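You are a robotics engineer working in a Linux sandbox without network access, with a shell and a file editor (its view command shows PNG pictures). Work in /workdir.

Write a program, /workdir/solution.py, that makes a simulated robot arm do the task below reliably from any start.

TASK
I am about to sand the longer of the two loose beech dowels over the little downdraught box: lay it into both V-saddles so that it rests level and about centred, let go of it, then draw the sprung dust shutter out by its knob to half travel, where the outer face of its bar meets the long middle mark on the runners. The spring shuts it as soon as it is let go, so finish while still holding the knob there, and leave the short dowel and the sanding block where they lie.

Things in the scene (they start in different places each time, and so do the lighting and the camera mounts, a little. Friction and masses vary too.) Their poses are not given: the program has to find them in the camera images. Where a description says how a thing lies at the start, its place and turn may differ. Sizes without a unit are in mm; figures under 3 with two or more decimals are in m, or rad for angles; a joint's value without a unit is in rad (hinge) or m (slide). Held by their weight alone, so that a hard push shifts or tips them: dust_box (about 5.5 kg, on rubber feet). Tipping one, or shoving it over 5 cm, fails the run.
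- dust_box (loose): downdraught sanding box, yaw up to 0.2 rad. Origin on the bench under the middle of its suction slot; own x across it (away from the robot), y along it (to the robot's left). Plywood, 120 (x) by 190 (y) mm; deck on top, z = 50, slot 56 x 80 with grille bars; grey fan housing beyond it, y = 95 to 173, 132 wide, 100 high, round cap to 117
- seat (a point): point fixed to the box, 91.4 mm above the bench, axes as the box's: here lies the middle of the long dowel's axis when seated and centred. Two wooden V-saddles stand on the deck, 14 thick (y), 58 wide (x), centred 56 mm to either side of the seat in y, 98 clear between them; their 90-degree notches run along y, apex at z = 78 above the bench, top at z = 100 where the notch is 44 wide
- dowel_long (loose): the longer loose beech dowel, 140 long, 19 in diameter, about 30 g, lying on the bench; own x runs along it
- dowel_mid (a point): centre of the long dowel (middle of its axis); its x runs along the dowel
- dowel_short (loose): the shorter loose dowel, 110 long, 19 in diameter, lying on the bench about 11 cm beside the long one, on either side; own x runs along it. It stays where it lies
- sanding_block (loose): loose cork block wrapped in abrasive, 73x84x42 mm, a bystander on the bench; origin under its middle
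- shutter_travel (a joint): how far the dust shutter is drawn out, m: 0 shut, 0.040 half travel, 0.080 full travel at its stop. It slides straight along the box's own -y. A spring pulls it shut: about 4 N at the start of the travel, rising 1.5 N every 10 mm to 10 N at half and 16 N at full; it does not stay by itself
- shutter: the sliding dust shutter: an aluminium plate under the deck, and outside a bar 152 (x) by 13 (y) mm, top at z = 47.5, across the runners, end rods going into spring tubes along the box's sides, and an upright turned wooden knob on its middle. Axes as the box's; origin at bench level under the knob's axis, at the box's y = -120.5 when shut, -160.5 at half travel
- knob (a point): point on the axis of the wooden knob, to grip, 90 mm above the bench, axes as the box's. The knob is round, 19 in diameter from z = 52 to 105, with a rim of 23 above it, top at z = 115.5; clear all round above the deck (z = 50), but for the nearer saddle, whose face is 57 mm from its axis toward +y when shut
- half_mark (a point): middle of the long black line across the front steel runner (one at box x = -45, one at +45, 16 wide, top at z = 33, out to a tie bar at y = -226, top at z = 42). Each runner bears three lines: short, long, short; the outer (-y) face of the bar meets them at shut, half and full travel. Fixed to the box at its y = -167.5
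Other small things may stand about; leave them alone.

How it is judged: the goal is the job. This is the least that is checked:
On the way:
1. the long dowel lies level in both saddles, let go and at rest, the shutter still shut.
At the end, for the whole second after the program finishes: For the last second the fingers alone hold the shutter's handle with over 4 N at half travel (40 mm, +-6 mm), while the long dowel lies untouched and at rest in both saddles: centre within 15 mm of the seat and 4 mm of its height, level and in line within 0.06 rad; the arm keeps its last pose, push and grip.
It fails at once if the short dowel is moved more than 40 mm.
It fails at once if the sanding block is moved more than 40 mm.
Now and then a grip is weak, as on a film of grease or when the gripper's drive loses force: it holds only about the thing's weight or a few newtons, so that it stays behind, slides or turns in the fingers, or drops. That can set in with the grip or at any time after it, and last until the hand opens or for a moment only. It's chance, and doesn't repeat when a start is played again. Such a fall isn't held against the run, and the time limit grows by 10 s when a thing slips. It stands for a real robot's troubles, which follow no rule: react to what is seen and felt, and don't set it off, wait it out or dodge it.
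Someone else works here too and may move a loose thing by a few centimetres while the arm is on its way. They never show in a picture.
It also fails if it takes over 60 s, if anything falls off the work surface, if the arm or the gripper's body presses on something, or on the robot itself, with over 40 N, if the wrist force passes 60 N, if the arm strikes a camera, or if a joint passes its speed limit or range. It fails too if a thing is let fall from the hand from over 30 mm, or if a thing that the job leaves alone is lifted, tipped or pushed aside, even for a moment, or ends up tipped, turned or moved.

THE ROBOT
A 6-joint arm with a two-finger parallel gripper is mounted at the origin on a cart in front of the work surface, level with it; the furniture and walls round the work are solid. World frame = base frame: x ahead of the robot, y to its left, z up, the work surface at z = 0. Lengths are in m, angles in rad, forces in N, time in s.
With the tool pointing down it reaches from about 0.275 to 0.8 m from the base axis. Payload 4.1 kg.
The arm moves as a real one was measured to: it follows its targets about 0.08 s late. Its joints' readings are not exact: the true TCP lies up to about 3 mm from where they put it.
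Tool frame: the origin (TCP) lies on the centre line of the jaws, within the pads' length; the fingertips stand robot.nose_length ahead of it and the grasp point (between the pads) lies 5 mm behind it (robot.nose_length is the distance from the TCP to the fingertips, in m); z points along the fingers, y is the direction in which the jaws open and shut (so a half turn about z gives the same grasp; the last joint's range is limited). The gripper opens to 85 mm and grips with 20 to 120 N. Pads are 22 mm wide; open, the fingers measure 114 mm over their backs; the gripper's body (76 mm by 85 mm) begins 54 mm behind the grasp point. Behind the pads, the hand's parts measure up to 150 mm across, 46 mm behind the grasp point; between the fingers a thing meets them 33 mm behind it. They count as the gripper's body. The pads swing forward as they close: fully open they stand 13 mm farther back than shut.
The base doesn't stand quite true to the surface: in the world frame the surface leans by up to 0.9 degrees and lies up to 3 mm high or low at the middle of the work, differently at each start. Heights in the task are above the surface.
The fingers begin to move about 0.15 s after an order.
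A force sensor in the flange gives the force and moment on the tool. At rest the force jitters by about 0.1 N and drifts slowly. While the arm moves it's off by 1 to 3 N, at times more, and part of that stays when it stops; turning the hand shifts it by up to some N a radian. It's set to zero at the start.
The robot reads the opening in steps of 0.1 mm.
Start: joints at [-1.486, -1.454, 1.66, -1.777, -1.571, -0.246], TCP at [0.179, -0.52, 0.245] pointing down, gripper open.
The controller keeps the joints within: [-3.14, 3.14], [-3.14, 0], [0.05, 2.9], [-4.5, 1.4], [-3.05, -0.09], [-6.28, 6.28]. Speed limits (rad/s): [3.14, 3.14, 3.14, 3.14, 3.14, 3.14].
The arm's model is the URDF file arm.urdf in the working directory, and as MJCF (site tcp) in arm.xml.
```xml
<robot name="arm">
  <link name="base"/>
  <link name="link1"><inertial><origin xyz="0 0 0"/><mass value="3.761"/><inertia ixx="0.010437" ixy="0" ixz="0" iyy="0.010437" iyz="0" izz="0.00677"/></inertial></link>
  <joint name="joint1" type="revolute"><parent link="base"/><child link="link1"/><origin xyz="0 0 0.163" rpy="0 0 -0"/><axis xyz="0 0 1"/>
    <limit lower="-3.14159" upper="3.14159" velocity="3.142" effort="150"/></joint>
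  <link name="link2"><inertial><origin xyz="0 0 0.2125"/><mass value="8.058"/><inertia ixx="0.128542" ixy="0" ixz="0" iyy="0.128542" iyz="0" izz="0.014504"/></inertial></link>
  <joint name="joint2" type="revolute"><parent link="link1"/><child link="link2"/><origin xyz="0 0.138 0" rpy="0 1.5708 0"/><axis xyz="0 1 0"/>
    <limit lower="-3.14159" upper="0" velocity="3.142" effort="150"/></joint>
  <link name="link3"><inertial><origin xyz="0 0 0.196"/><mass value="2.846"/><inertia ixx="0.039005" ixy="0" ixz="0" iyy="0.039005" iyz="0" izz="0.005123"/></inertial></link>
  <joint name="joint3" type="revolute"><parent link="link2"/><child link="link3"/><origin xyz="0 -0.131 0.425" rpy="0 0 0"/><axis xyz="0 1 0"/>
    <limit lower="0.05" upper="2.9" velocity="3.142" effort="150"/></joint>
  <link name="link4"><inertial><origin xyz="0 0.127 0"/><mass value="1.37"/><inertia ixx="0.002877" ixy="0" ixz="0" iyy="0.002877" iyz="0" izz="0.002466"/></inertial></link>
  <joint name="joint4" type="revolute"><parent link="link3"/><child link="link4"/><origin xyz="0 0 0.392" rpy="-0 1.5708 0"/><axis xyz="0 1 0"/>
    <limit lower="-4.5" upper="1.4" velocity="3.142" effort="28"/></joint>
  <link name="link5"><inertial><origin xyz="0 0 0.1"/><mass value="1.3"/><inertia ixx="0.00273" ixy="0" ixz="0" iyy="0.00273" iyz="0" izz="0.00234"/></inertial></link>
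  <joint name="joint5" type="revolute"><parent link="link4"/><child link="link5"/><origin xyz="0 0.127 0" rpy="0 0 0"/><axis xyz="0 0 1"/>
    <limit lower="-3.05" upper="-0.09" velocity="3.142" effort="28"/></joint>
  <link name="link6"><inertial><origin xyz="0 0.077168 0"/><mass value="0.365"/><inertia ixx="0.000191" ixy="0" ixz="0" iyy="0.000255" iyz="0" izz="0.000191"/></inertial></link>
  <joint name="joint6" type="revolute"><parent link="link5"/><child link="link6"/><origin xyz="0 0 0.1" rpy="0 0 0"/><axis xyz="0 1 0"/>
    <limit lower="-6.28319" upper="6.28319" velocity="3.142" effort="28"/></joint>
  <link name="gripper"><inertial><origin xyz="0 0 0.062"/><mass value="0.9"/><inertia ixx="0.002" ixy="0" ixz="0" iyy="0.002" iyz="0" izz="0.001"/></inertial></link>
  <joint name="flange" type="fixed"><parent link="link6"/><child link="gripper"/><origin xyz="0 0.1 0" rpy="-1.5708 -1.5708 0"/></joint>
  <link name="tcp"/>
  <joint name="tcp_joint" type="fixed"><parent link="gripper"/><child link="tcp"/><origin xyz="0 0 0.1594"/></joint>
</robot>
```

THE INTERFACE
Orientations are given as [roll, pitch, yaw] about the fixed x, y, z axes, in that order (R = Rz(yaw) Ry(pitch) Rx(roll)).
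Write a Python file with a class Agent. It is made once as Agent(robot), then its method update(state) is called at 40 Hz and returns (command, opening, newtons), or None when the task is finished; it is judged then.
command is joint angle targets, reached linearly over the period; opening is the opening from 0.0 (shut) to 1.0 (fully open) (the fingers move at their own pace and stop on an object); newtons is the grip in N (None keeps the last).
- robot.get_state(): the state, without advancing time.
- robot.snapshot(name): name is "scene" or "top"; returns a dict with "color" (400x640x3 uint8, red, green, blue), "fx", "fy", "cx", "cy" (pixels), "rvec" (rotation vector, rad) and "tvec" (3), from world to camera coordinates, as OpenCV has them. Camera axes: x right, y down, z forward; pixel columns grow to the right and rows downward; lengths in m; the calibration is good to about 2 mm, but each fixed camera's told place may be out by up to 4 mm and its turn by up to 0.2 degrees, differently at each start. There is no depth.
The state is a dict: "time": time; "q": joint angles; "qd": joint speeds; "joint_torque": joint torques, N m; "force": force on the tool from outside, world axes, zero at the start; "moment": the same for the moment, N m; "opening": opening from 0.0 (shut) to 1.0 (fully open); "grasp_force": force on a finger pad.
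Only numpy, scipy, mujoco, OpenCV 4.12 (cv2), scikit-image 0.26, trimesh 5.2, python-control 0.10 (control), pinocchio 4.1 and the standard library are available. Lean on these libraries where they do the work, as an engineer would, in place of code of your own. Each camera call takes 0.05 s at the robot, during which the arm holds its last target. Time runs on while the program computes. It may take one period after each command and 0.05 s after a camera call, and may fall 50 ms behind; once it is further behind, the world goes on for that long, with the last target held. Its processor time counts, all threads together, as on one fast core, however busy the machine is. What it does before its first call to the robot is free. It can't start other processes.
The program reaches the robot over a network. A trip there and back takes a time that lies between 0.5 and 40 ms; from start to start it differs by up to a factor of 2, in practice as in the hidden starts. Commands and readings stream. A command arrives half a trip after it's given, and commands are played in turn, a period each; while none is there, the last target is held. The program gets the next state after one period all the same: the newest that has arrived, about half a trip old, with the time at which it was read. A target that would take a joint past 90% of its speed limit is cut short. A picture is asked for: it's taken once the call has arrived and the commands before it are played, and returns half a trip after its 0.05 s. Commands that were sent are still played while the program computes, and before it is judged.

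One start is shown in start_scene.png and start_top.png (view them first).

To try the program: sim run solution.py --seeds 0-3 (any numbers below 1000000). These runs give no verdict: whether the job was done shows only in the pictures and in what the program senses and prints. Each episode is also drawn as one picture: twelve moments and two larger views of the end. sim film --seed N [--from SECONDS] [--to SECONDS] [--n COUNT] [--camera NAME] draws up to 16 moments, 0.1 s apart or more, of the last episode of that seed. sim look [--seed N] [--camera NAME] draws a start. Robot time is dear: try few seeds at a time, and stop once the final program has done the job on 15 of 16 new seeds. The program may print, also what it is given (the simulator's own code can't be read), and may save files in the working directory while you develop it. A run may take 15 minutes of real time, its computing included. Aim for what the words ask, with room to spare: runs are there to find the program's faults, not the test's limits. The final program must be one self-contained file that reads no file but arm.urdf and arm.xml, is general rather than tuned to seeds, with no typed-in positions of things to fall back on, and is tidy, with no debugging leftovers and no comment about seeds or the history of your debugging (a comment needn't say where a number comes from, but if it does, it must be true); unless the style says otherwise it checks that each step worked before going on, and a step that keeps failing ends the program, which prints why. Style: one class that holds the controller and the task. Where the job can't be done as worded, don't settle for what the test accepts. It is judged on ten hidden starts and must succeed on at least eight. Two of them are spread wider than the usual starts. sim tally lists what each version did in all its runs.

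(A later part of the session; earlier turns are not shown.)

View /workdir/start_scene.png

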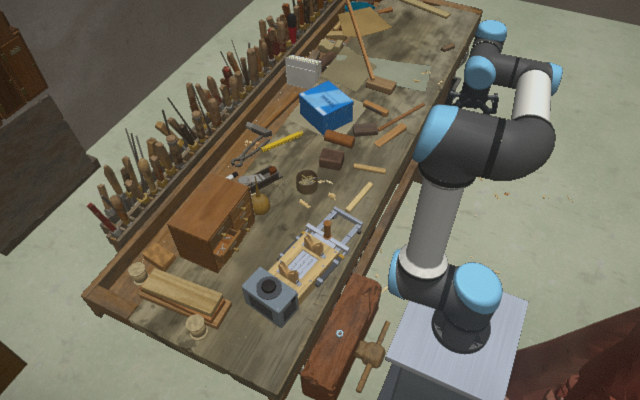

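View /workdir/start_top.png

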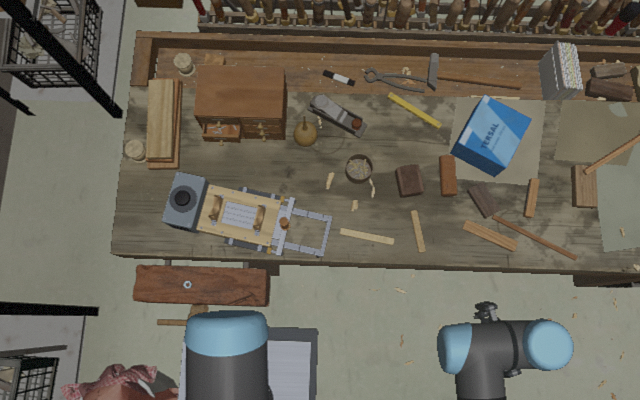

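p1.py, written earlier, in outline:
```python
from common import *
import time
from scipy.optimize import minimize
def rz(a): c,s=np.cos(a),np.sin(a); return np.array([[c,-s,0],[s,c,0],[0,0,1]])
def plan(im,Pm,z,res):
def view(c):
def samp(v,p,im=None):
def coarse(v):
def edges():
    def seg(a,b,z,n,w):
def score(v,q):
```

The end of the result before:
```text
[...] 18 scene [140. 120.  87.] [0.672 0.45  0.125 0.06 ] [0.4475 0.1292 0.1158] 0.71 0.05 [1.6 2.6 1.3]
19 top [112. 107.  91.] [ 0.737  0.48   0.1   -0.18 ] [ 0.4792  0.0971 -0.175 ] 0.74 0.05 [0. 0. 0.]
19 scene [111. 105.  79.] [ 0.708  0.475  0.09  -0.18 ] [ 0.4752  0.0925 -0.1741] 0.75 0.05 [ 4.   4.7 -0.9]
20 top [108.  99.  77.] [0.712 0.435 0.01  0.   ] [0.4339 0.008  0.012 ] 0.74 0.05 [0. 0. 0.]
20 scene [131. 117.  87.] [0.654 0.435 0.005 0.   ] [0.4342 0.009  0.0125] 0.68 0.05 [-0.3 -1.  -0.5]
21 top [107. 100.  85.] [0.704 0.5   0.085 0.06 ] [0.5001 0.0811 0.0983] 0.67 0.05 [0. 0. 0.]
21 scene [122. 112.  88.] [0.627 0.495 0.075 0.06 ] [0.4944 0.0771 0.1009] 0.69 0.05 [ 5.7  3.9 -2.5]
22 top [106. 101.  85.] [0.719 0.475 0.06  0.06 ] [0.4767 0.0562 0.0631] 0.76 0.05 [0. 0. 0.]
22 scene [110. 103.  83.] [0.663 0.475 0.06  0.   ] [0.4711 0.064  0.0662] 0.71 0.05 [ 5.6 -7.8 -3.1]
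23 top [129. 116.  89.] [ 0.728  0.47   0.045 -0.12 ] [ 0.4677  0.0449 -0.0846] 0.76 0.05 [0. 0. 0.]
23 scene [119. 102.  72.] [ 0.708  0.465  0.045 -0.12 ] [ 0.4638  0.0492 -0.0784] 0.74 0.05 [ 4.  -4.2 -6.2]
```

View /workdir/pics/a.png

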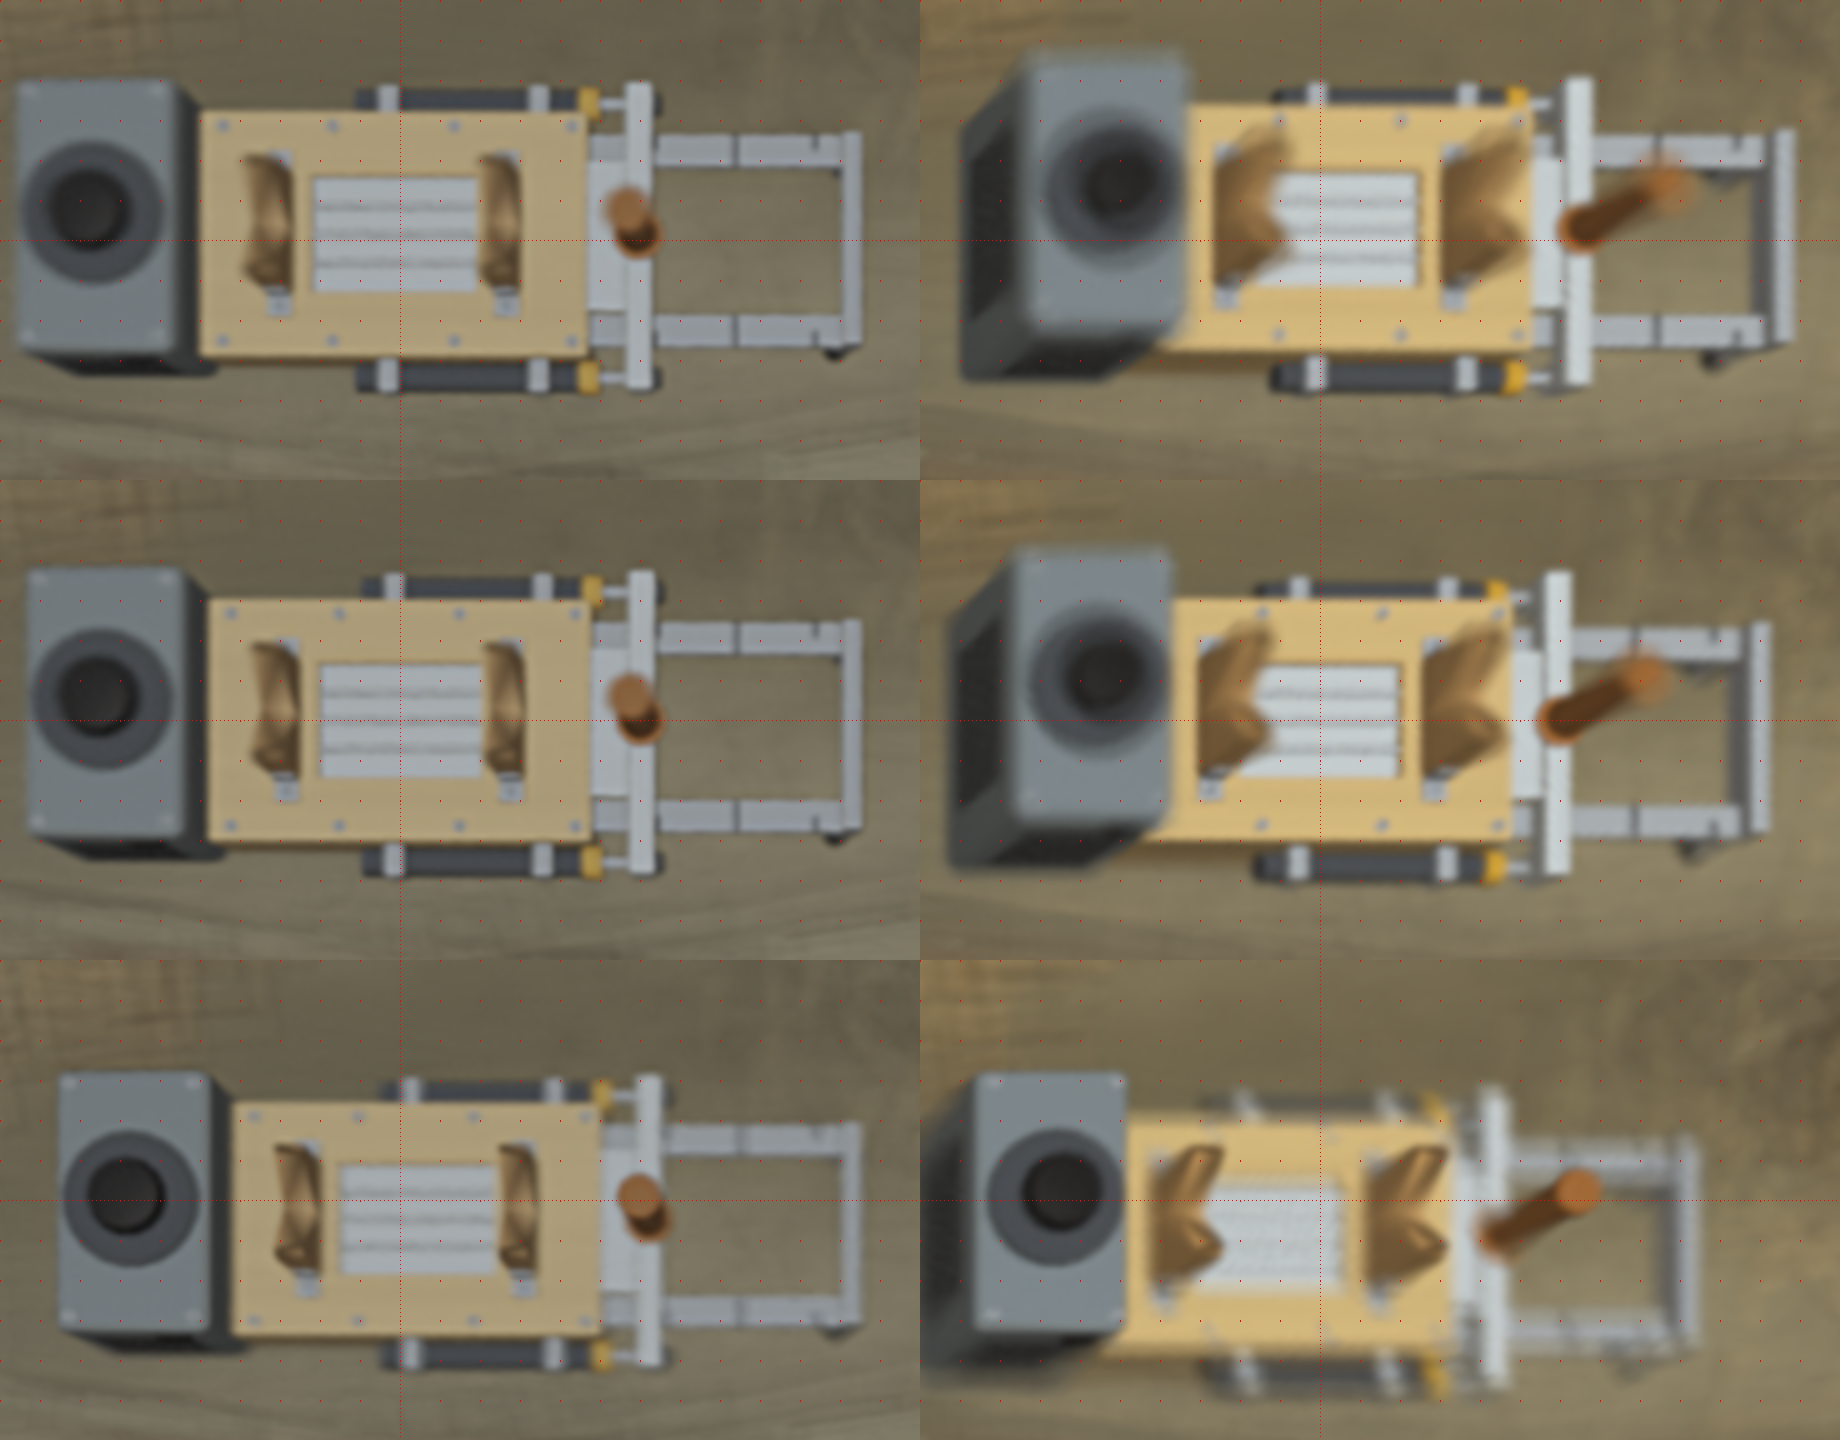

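```bash
cd /workdir; cat > p2.py <<'E'
from p1 import *
def wood(v):
    im=v['im']; r,g,b=im[...,0],im[...,1],im[...,2]+1e-3
    return (np.clip((r+g)/2-.9,0,None)*np.clip((r/b-.92)/.1,0,1)).astype(np.float32)
def cands(vs):
    res=.003
    im=np.minimum(*[plan(v['w'],v['P'],.0095,res) for v in vs]); im=np.minimum(im,.6)
    r,c=np.mgrid[-22:23,-22:23]*-3.;M=[]
    A=np.arange(0,np.pi,np.pi/30)
    for a in A:
        u=r*np.cos(a)+c*np.sin(a);w=-r*np.sin(a)+c*np.cos(a)
        def k(o,h): m=(np.clip((h-abs(w-o))/3+.5,0,1)*(abs(u)<55)).astype(np.float32); return m/m.sum()
        M.append(np.minimum(*[cv2.filter2D(im,-1,k(0,6)-k(s*15,3)) for s in(-1,1)]))
    M=np.array(M);best=M.max(0);out=[]
    for _ in range(7):
        _,s,_,(u,w)=cv2.minMaxLoc(best);a=A[M[:,w,u].argmax()]
        out.append((s,np.array([X1-w*res,Y1-u*res,.0095,a,0])))
        d=np.array([np.sin(a),np.cos(a)])*26
        cv2.line(best,tuple(np.int32((u,w)-d)),tuple(np.int32((u,w)+d)),0,9)
    return out
def axis(q): return np.array([np.cos(q[3])*np.cos(q[4]),np.sin(q[3])*np.cos(q[4]),np.sin(q[4])])
def dsc(v,q,L):
    a=axis(q);c=q[:3];e=c-v['eye'];e/=np.linalg.norm(e);n=np.cross(a,e);n/=np.linalg.norm(n);o=np.cross(e,n);m=np.cross(a,n);m*=np.sign(m@o)
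    t=np.linspace(-.47,.47,24)[:,None]*L*a;ph=np.linspace(-.7,.7,4)[:,None]
    cap=L/2*a+.0095*(np.sin(ph)*n+np.cos(ph)*m)
    p=np.r_[t+.0095*n,cap];N=np.r_[np.tile(n,(24,1)),np.tile(o,(4,1))]*.003
    d=samp(v,c+np.r_[p-N,-p+N,p+N,-p-N],v['w']).reshape(2,2,-1);d=np.tanh((d[0]-d[1])/.3)
    return d[:,:24].mean(1),d[:,24:].mean(1)
def tot(vs,q,L):
    return np.mean([.6*s.mean()+.4*e.mean() for s,e in(dsc(v,q,L) for v in vs)])
def dfit(vs,q,L):
    q=max((q+np.r_[axis(q)*s,0,0] for s in np.arange(-.036,.037,.003)),key=lambda q:tot(vs,q,L))
    sc=np.diag([.003,.003,.003,.04,0])[:4];r=minimize(lambda u:-tot(vs,q+u@sc,L),np.zeros(4),method='Nelder-Mead',options=dict(initial_simplex=np.r_[np.zeros((1,4)),np.eye(4)],xatol=.1,fatol=3e-3))
    return q+r.x@sc,-r.fun
for i in range(24):
    d=load(i);vs=[view(d[n]) for n in('top','scene')];qs=[fit(v,np.array(coarse(v)[1:]))[0] for v in vs];qm=np.mean(qs,0)
    for v,q in zip(vs,qs): v['P'][:,3]+=v['P'][:,:2]@(q-qm)[:2];v['w']=wood(v)
    t=time.time();C=cands(vs);print(i,time.time()-t)
    for s,q in C:
        (a,sa),(b,sb)=dfit(vs,q,.14),dfit(vs,q,.11)
        col=np.array([np.median(samp(v,a[:3]+np.linspace(-.05,.05,15)[:,None]*axis(a)),0) for v in vs])
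        if max(sa,sb)>.4:print('  ',round(s,2),a[:4].round(3),'L %.2f S %.2f'%(sa,sb),col[:,0].round(2),(col[:,0]/col[:,1]).round(2),(col[:,0]/col[:,2]).round(2))
E
python3 p2.py
```

```text
0 0.19730424880981445
   0.49 [ 0.545 -0.403  0.009  2.883] L 0.78 S 0.70 [1.46 1.67] [1.01 1.02] [1.04 1.13]
   0.44 [0.454 0.    0.007 1.346] L 0.50 S 0.46 [1.43 1.74] [1.03 1.04] [1.09 1.16]
   0.44 [ 0.775 -0.413  0.01   1.027] L 0.60 S 0.57 [1.49 1.67] [1.04 1.06] [1.74 2.64]
   0.36 [ 0.493 -0.062  0.011  2.942] L 0.29 S 0.42 [1.48 1.57] [1.03 1.06] [1.07 1.19]
   0.34 [ 0.537 -0.014  0.018  1.535] L 0.48 S 0.40 [1.48 1.7 ] [1.03 1.04] [1.08 1.17]
   0.28 [0.516 0.054 0.008 2.939] L 0.37 S 0.51 [1.41 1.65] [0.99 1.06] [0.96 1.19]
1 0.19425058364868164
   0.54 [ 0.484 -0.399  0.011  2.648] L 0.72 S 0.70 [1.59 1.75] [1.06 1.07] [1.1  1.19]
   0.48 [ 0.774 -0.405  0.012  1.019] L 0.64 S 0.60 [1.58 1.75] [1.07 1.08] [1.79 3.58]
   0.42 [ 0.489 -0.017  0.007  0.186] L 0.39 S 0.48 [1.51 1.61] [1.02 1.04] [1.08 1.16]
   0.32 [0.517 0.035 0.022 1.721] L 0.62 S 0.51 [1.51 1.71] [1.02 1.01] [1.08 1.18]
   0.31 [ 0.399 -0.24   0.013  2.167] L 0.43 S 0.49 [1.4  1.57] [1.12 1.16] [1.26 1.41]
   0.29 [0.767 0.259 0.003 0.055] L 0.47 S 0.32 [1.35 1.55] [1.06 1.08] [1.18 1.26]
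   0.28 [0.423 0.029 0.011 1.605] L 0.44 S 0.52 [1.61 1.79] [1.02 0.99] [1.06 1.13]
2 0.18975615501403809
   0.49 [0.436 0.025 0.007 1.387] L 0.51 S 0.45 [1.55 1.8 ] [1.03 1.04] [1.07 1.18]
   0.47 [ 0.417 -0.364  0.005  2.252] L 0.76 S 0.63 [1.52 1.71] [1.03 1.03] [1.07 1.07]
   0.46 [ 0.78  -0.406  0.006  1.021] L 0.63 S 0.60 [1.54 1.73] [1.06 1.09] [1.83 3.19]
   0.35 [0.527 0.007 0.006 1.421] L 0.41 S 0.33 [1.55 1.79] [1.03 1.05] [1.07 1.2 ]
   0.31 [0.771 0.261 0.01  0.047] L 0.43 S 0.43 [1.33 1.49] [1.07 1.05] [1.22 1.15]
   0.31 [ 0.457 -0.03   0.017  2.909] L 0.33 S 0.48 [1.59 1.65] [1.03 1.07] [1.07 1.23]
   0.28 [0.478 0.085 0.012 2.965] L 0.43 S 0.59 [1.52 1.84] [1.02 1.03] [1.04 1.18]
3 0.19430088996887207
   0.43 [ 0.465 -0.341  0.014  0.628] L 0.77 S 0.64 [1.44 1.65] [1.01 1.02] [1.04 1.12]
   0.37 [ 0.764 -0.431  0.019  0.994] L 0.59 S 0.60 [1.48 1.71] [1.05 1.07] [1.74 3.38]
   0.32 [0.77  0.254 0.01  0.056] L 0.43 S 0.43 [1.27 1.47] [1.05 1.05] [1.15 1.2 ]
   0.31 [0.435 0.096 0.007 1.601] L 0.41 S 0.29 [1.4  1.55] [1.05 1.07] [1.11 1.22]
   0.27 [0.528 0.07  0.01  1.801] L 0.40 S 0.39 [1.36 1.63] [1.04 1.08] [1.11 1.22]
   0.26 [0.662 0.247 0.008 0.074] L 0.38 S 0.41 [1.27 1.43] [1.06 1.09] [1.18 1.31]
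4 0.20452475547790527
   0.53 [ 0.445 -0.433  0.017  2.714] L 0.80 S 0.74 [1.59 1.78] [1.01 1.03] [1.04 1.13]
   0.45 [ 0.771 -0.41   0.018  1.015] L 0.65 S 0.61 [1.58 1.73] [1.05 1.08] [1.81 2.85]
   0.41 [ 0.503 -0.032  0.006  0.137] L 0.37 S 0.46 [1.51 1.61] [1.03 1.04] [1.08 1.16]
   0.35 [0.539 0.018 0.008 1.677] L 0.59 S 0.51 [1.56 1.75] [1.02 1.03] [1.11 1.19]
   0.34 [ 0.418 -0.27   0.017  1.606] L 0.49 S 0.65 [1.44 1.57] [1.07 1.09] [1.18 1.29]
   0.3 [0.44  0.006 0.013 1.575] L 0.42 S 0.47 [1.54 1.71] [1.02 1.04] [1.11 1.19]
   0.22 [ 0.427 -0.61   0.023  1.233] L 0.54 S 0.40 [1.33 1.46] [1.17 1.21] [1.38 1.5 ]
5 0.20560312271118164
   0.55 [ 0.467 -0.374  0.007  2.264] L 0.79 S 0.76 [1.58 1.83] [1.02 1.03] [1.06 1.14]
   0.44 [ 0.774 -0.41   0.015  1.014] L 0.64 S 0.63 [1.57 1.77] [1.06 1.09] [1.86 2.98]
   0.42 [ 0.509 -0.32   0.009  2.271] L 0.57 S 0.66 [1.41 1.59] [1.07 1.1 ] [1.19 1.31]
   0.42 [0.467 0.067 0.004 1.469] L 0.49 S 0.43 [1.51 1.71] [1.07 1.1 ] [1.14 1.21]
   0.4 [0.524 0.011 0.006 3.055] L 0.30 S 0.46 [1.55 1.71] [1.06 1.1 ] [1.09 1.21]
   0.33 [0.773 0.254 0.006 0.056] L 0.47 S 0.47 [1.34 1.51] [1.07 1.06] [1.19 1.21]
6 0.1986830234527588
   0.53 [ 0.451 -0.355  0.013  2.286] L 0.80 S 0.73 [1.56 1.82] [1.01 1.03] [1.05 1.14]
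   0.47 [ 0.781 -0.41   0.012  1.021] L 0.64 S 0.64 [1.55 1.77] [1.06 1.08] [1.79 2.94]
   0.39 [ 0.46  -0.474  0.014  0.46 ] L 0.51 S 0.75 [1.41 1.57] [1.07 1.09] [1.17 1.3 ]
   0.34 [ 0.436 -0.042  0.008  1.429] L 0.48 S 0.41 [1.33 1.6 ] [1.06 1.08] [1.11 1.15]
   0.29 [ 0.479 -0.099  0.014  3.006] L 0.23 S 0.42 [1.35 1.34] [1.06 1.1 ] [1.11 1.18]
   0.27 [0.773 0.258 0.003 0.051] L 0.45 S 0.45 [1.33 1.54] [1.05 1.06] [1.16 1.21]
7 0.19143438339233398
   0.57 [ 0.52  -0.414  0.008  0.474] L 0.90 S 0.73 [1.58 1.79] [1.02 1.03] [1.05 1.13]
   0.49 [ 0.775 -0.412  0.012  1.023] L 0.60 S 0.58 [1.57 1.72] [1.06 1.07] [1.83 2.61]
   0.48 [0.448 0.091 0.003 1.438] L 0.50 S 0.42 [1.57 1.69] [1.08 1.11] [1.1 1.2]
   0.41 [0.536 0.05  0.011 1.575] L 0.39 S 0.48 [1.66 1.76] [1.07 1.11] [1.11 1.21]
   0.41 [ 0.487 -0.322  0.012  2.922] L 0.49 S 0.70 [1.41 1.57] [1.07 1.09] [1.18 1.29]
   0.4 [4.730e-01 3.600e-02 2.000e-03 3.095e+00] L 0.33 S 0.48 [1.56 1.49] [1.08 0.97] [1.12 1.03]
   0.37 [0.768 0.256 0.012 0.053] L 0.45 S 0.45 [1.33 1.49] [1.06 1.05] [1.17 1.2 ]
8 0.19463253021240234
   0.54 [ 0.503 -0.321  0.015  0.202] L 0.88 S 0.75 [1.58 1.75] [1.01 1.04] [1.11 1.23]
   0.45 [ 0.774 -0.413  0.019  1.028] L 0.64 S 0.60 [1.57 1.71] [1.06 1.07] [1.84 2.64]
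   0.38 [ 0.484 -0.401  0.016  0.913] L 0.51 S 0.71 [1.44 1.58] [1.06 1.11] [1.26 1.4 ]
   0.33 [0.475 0.059 0.004 0.11 ] L 0.38 S 0.46 [1.42 1.49] [1.03 1.05] [1.07 1.09]
   0.31 [0.506 0.109 0.008 1.775] L 0.41 S 0.42 [1.44 1.6 ] [1.04 1.05] [1.08 1.13]
   0.28 [0.4   0.147 0.019 1.704] L 0.47 S 0.37 [1.45 1.6 ] [1.04 1.05] [1.08 1.13]
   0.26 [0.771 0.251 0.002 0.052] L 0.45 S 0.45 [1.34 1.51] [1.06 1.06] [1.2  1.22]
9 0.19686055183410645
   0.48 [ 0.562 -0.186  0.014  0.788] L 0.86 S 0.72 [1.59 1.86] [1.02 1.03] [1.05 1.14]
   0.47 [ 0.777 -0.408  0.012  1.02 ] L 0.64 S 0.61 [1.58 1.8 ] [1.06 1.08] [1.83 2.92]
   0.42 [0.494 0.006 0.008 0.102] L 0.40 S 0.44 [1.57 1.73] [1.03 1.03] [1.09 1.13]
   0.42 [ 0.499 -0.318  0.014  0.183] L 0.61 S 0.74 [1.41 1.62] [1.08 1.09] [1.19 1.3 ]
   0.33 [0.43  0.046 0.018 1.568] L 0.43 S 0.49 [1.56 1.82] [1.03 1.03] [1.09 1.17]
   0.3 [0.529 0.056 0.013 1.649] L 0.58 S 0.45 [1.64 1.85] [1.03 1.03] [1.07 1.16]
   0.28 [0.77  0.258 0.002 0.051] L 0.48 S 0.48 [1.35 1.54] [1.06 1.06] [1.18 1.2 ]
10 0.20156526565551758
   0.43 [ 0.463 -0.004  0.008  1.395] L 0.46 S 0.41 [1.45 1.66] [1.04 1.04] [1.07 1.15]
   0.43 [ 0.775 -0.409  0.012  1.019] L 0.57 S 0.55 [1.53 1.64] [1.08 1.07] [1.8  3.07]
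   0.42 [ 0.425 -0.331  0.012  2.536] L 0.65 S 0.62 [1.51 1.61] [1.05 1.03] [1.08 1.14]
   0.38 [ 5.040e-01 -6.200e-02 -1.000e-03  3.075e+00] L 0.33 S 0.44 [1.51 1.51] [1.04 1.  ] [1.07 0.97]
   0.38 [ 0.557 -0.023  0.003  1.438] L 0.43 S 0.45 [1.54 1.73] [1.04 1.01] [1.07 1.13]
   0.27 [0.505 0.055 0.011 2.995] L 0.37 S 0.51 [1.45 1.65] [1.03 1.04] [0.99 1.16]
11 0.20131158828735352
   0.5 [ 0.569 -0.375  0.015  0.352] L 0.84 S 0.73 [1.53 1.72] [1.04 1.  ] [1.05 1.06]
   0.43 [0.417 0.004 0.007 1.364] L 0.49 S 0.41 [1.45 1.59] [1.03 1.05] [1.09 1.21]
   0.41 [ 0.77  -0.409  0.016  1.023] L 0.62 S 0.62 [1.56 1.68] [1.07 1.06] [1.78 3.52]
   0.34 [ 0.507 -0.015  0.008  1.356] L 0.42 S 0.36 [1.49 1.58] [1.04 1.05] [1.09 1.22]
   0.29 [ 0.426 -0.446  0.014  1.434] L 0.37 S 0.51 [1.35 1.31] [1.1  1.08] [1.2  1.27]
12 0.19771647453308105
   0.53 [ 0.424 -0.442  0.02   2.422] L 0.81 S 0.74 [1.58 1.78] [1.01 1.01] [1.04 1.1 ]
   0.47 [0.434 0.086 0.004 1.43 ] L 0.58 S 0.46 [1.65 1.78] [1.02 1.02] [1.09 1.16]
   0.41 [4.890e-01 2.600e-02 3.000e-03 3.001e+00] L 0.34 S 0.51 [1.52 1.71] [1.02 1.03] [1.09 1.14]
   0.38 [0.526 0.071 0.004 1.435] L 0.50 S 0.45 [1.56 1.72] [1.02 1.03] [1.1  1.19]
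   0.37 [0.491 0.145 0.005 3.008] L 0.42 S 0.61 [1.52 1.79] [1.   1.02] [1.02 1.18]
   0.32 [0.77  0.256 0.005 0.053] L 0.47 S 0.33 [1.33 1.51] [1.05 1.06] [1.16 1.18]
   0.32 [ 0.772 -0.409  0.025  1.011] L 0.64 S 0.62 [1.57 1.66] [1.05 1.07] [1.81 2.44]
13 0.19917511940002441
   0.56 [ 0.523 -0.349  0.022  1.772] L 0.79 S 0.75 [1.55 1.83] [1.02 1.04] [1.06 1.19]
   0.46 [ 0.78  -0.411  0.011  1.017] L 0.62 S 0.59 [1.53 1.79] [1.05 1.08] [1.77 3.12]
   0.4 [ 0.513 -0.034  0.009  0.11 ] L 0.36 S 0.44 [1.52 1.73] [1.05 1.1 ] [1.08 1.17]
   0.34 [0.548 0.016 0.02  1.65 ] L 0.62 S 0.47 [1.61 1.93] [1.07 1.12] [1.1 1.2]
   0.34 [ 0.406 -0.366  0.014  1.108] L 0.46 S 0.62 [1.38 1.6 ] [1.06 1.11] [1.18 1.35]
   0.32 [0.772 0.257 0.007 0.053] L 0.47 S 0.47 [1.31 1.52] [1.06 1.05] [1.17 1.2 ]
   0.27 [0.453 0.006 0.012 1.533] L 0.39 S 0.42 [1.45 1.69] [1.08 1.09] [1.11 1.18]
14 0.19323444366455078
   0.42 [ 0.766 -0.426  0.014  0.981] L 0.60 S 0.59 [1.52 1.69] [1.06 1.08] [1.73 2.97]
   0.41 [ 0.478 -0.215  0.016  0.943] L 0.75 S 0.64 [1.5  1.69] [1.03 1.03] [1.05 1.12]
   0.33 [0.767 0.261 0.008 0.054] L 0.44 S 0.44 [1.31 1.45] [1.08 1.06] [1.17 1.22]
   0.32 [0.485 0.052 0.006 0.144] L 0.37 S 0.47 [1.39 1.47] [1.03 1.04] [1.07 1.09]
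   0.3 [0.518 0.104 0.012 1.689] L 0.55 S 0.44 [1.44 1.65] [1.03 1.04] [1.04 1.13]
   0.29 [ 0.457 -0.366  0.015  1.082] L 0.43 S 0.55 [1.34 1.5 ] [1.09 1.1 ] [1.19 1.29]
   0.26 [0.42  0.09  0.013 1.601] L 0.42 S 0.45 [1.43 1.59] [1.03 1.04] [1.06 1.14]
15 0.19981741905212402
   0.49 [ 0.414 -0.333  0.011  0.941] L 0.82 S 0.70 [1.54 1.84] [1.02 1.03] [1.05 1.13]
   0.45 [ 0.773 -0.408  0.011  1.02 ] L 0.63 S 0.60 [1.53 1.78] [1.06 1.09] [1.78 2.92]
   0.4 [ 0.425 -0.463  0.008  2.503] L 0.53 S 0.62 [1.38 1.6 ] [1.07 1.11] [1.17 1.3 ]
   0.37 [0.766 0.257 0.014 0.052] L 0.45 S 0.46 [1.31 1.52] [1.06 1.07] [1.18 1.2 ]
   0.32 [0.51  0.011 0.007 0.148] L 0.35 S 0.45 [1.4  1.47] [1.06 1.06] [1.12 1.09]
   0.32 [0.442 0.051 0.013 1.668] L 0.54 S 0.48 [1.49 1.72] [1.06 1.09] [1.12 1.21]
16 0.19715237617492676
   0.56 [ 0.511 -0.348 -0.002  1.645] L 0.84 S 0.75 [1.55 1.83] [1.01 1.04] [1.04 1.14]
   0.48 [ 0.763 -0.431  0.012  0.998] L 0.64 S 0.58 [1.54 1.75] [1.05 1.07] [1.79 2.65]
   0.39 [ 4.410e-01  1.220e-01 -1.000e-03  1.495e+00] L 0.44 S 0.41 [1.42 1.66] [1.03 1.04] [1.09 1.14]
   0.36 [ 0.403 -0.275  0.011  2.072] L 0.51 S 0.66 [1.39 1.57] [1.06 1.1 ] [1.18 1.29]
   0.35 [0.468 0.066 0.013 3.065] L 0.32 S 0.45 [1.43 1.3 ] [1.03 1.06] [1.08 1.2 ]
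   0.34 [0.525 0.119 0.013 1.667] L 0.45 S 0.43 [1.4  1.57] [1.03 1.04] [1.09 1.15]
   0.28 [0.479 0.185 0.005 3.077] L 0.42 S 0.56 [1.37 1.61] [1.01 1.04] [1.04 1.15]
17 0.19836854934692383
   0.55 [ 0.507 -0.333  0.012  1.761] L 0.74 S 0.74 [1.57 1.74] [1.01 1.05] [1.13 1.19]
   0.47 [ 0.777 -0.408  0.012  1.022] L 0.62 S 0.61 [1.55 1.72] [1.06 1.06] [1.82 3.48]
   0.45 [ 0.455 -0.027  0.006  1.497] L 0.51 S 0.42 [1.48 1.71] [1.03 1.02] [1.08 1.15]
   0.37 [ 0.487 -0.077  0.005  3.142] L 0.34 S 0.44 [1.51 1.52] [1.04 1.03] [1.08 1.07]
   0.35 [ 0.431 -0.312  0.01   1.783] L 0.46 S 0.57 [1.39 1.57] [1.07 1.14] [1.25 1.4 ]
   0.35 [ 0.543 -0.035  0.009  1.645] L 0.39 S 0.41 [1.52 1.68] [1.03 1.04] [1.08 1.16]
   0.32 [0.772 0.258 0.006 0.049] L 0.44 S 0.44 [1.33 1.5 ] [1.06 1.06] [1.2  1.21]
18 0.19509434700012207
   0.49 [ 0.506 -0.326  0.016  1.654] L 0.77 S 0.67 [1.53 1.65] [1.04 0.99] [1.07 1.09]
   0.43 [0.476 0.067 0.007 0.103] L 0.41 S 0.49 [1.61 1.65] [1.08 1.04] [1.11 1.12]
   0.4 [ 0.767 -0.416  0.02   1.009] L 0.56 S 0.58 [1.54 1.66] [1.07 1.04] [1.78 3.11]
   0.36 [0.769 0.257 0.012 0.051] L 0.45 S 0.44 [1.31 1.48] [1.08 1.06] [1.19 1.22]
   0.31 [ 0.426 -0.461  0.013  0.48 ] L 0.42 S 0.58 [1.37 1.46] [1.1  1.09] [1.21 1.29]
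   0.31 [0.51  0.118 0.009 1.598] L 0.52 S 0.50 [1.64 1.76] [1.07 1.02] [1.11 1.15]
   0.3 [0.421 0.111 0.009 1.682] L 0.51 S 0.44 [1.64 1.77] [1.07 1.01] [1.1  1.13]
19 0.19521427154541016
   0.48 [0.445 0.089 0.    1.379] L 0.53 S 0.50 [1.6  1.92] [1.02 1.03] [1.08 1.19]
   0.45 [ 0.764 -0.426  0.014  0.987] L 0.64 S 0.61 [1.57 1.8 ] [1.06 1.1 ] [1.86 3.59]
   0.44 [ 0.457 -0.241  0.015  0.672] L 0.80 S 0.69 [1.57 1.84] [1.03 1.07] [1.12 1.22]
   0.41 [0.495 0.027 0.004 2.968] L 0.31 S 0.42 [1.51 1.72] [1.02 1.04] [1.08 1.17]
   0.4 [ 0.512 -0.406  0.012  0.945] L 0.47 S 0.67 [1.43 1.61] [1.09 1.15] [1.29 1.43]
   0.37 [0.526 0.077 0.013 1.531] L 0.47 S 0.37 [1.51 1.86] [1.02 1.03] [1.1  1.19]
   0.36 [0.501 0.145 0.    2.943] L 0.48 S 0.58 [1.43 1.88] [0.99 1.04] [0.97 1.2 ]
20 0.19694209098815918
   0.5 [ 0.502 -0.318  0.013  1.584] L 0.71 S 0.75 [1.58 1.74] [1.01 1.  ] [1.05 1.09]
   0.42 [ 0.453 -0.059  0.009  0.005] L 0.33 S 0.44 [1.57 1.65] [1.03 1.04] [1.09 1.15]
   0.39 [ 0.762 -0.434  0.023  0.988] L 0.65 S 0.64 [1.56 1.73] [1.05 1.05] [1.79 2.95]
   0.39 [ 0.491 -0.015  0.01   1.6  ] L 0.44 S 0.42 [1.51 1.72] [1.03 1.04] [1.09 1.2 ]
   0.28 [ 0.429 -0.447  0.016  1.083] L 0.43 S 0.50 [1.27 1.4 ] [1.07 1.09] [1.15 1.29]
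21 0.1933448314666748
   0.46 [ 0.507 -0.249  0.016  0.86 ] L 0.70 S 0.70 [1.55 1.77] [1.02 1.04] [1.06 1.14]
   0.45 [ 0.779 -0.408  0.014  1.031] L 0.60 S 0.57 [1.55 1.72] [1.06 1.08] [1.81 3.  ]
   0.43 [0.524 0.014 0.007 0.091] L 0.39 S 0.49 [1.59 1.73] [1.01 1.02] [1.06 1.14]
   0.36 [0.457 0.055 0.009 1.653] L 0.49 S 0.44 [1.56 1.78] [1.01 1.02] [1.07 1.14]
   0.36 [ 0.451 -0.374  0.009  1.511] L 0.50 S 0.66 [1.4  1.54] [1.07 1.11] [1.19 1.32]
   0.34 [0.56  0.064 0.012 1.632] L 0.53 S 0.45 [1.56 1.81] [1.01 1.01] [1.06 1.14]
   0.25 [0.772 0.259 0.001 0.051] L 0.45 S 0.30 [1.3  1.49] [1.06 1.06] [1.18 1.2 ]
22 0.19343900680541992
   0.52 [ 0.446 -0.38   0.017  0.862] L 0.88 S 0.74 [1.59 1.75] [1.01 1.03] [1.05 1.15]
   0.48 [ 0.771 -0.411  0.014  1.03 ] L 0.63 S 0.62 [1.57 1.7 ] [1.06 1.08] [1.83 2.69]
   0.4 [ 0.478 -0.008  0.007  0.091] L 0.37 S 0.50 [1.56 1.6 ] [1.02 1.02] [1.07 1.09]
   0.39 [ 0.425 -0.493  0.016  0.176] L 0.51 S 0.75 [1.41 1.52] [1.06 1.1 ] [1.18 1.31]
   0.37 [0.535 0.042 0.016 1.614] L 0.54 S 0.45 [1.65 1.77] [1.02 1.03] [1.07 1.15]
   0.35 [0.442 0.039 0.023 1.641] L 0.47 S 0.46 [1.45 1.6 ] [1.02 1.02] [1.08 1.14]
   0.28 [0.764 0.255 0.004 0.05 ] L 0.46 S 0.46 [1.33 1.49] [1.06 1.05] [1.17 1.2 ]
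23 0.19679617881774902
   0.46 [0.431 0.033 0.003 1.468] L 0.56 S 0.47 [1.58 1.9 ] [1.01 1.03] [1.07 1.21]
   0.38 [ 0.775 -0.413  0.016  1.025] L 0.61 S 0.60 [1.47 1.64] [1.02 1.04] [1.69 3.52]
   0.35 [ 0.506 -0.308  0.01   1.819] L 0.68 S 0.60 [1.41 1.6 ] [0.98 0.99] [1.01 1.09]
   0.34 [0.525 0.021 0.005 1.437] L 0.40 S 0.36 [1.5  1.68] [1.02 1.05] [1.07 1.22]
   0.29 [0.47  0.096 0.011 3.034] L 0.40 S 0.56 [1.43 1.71] [1.01 1.05] [1.03 1.24]
   0.29 [ 0.488 -0.422  0.008  1.856] L 0.40 S 0.54 [1.27 1.35] [1.05 1.03] [1.16 1.22]
   0.27 [ 0.474 -0.027 -0.003  2.807] L 0.39 S 0.43 [1.51 1.69] [1.02 1.02] [1.09 1.11]
```

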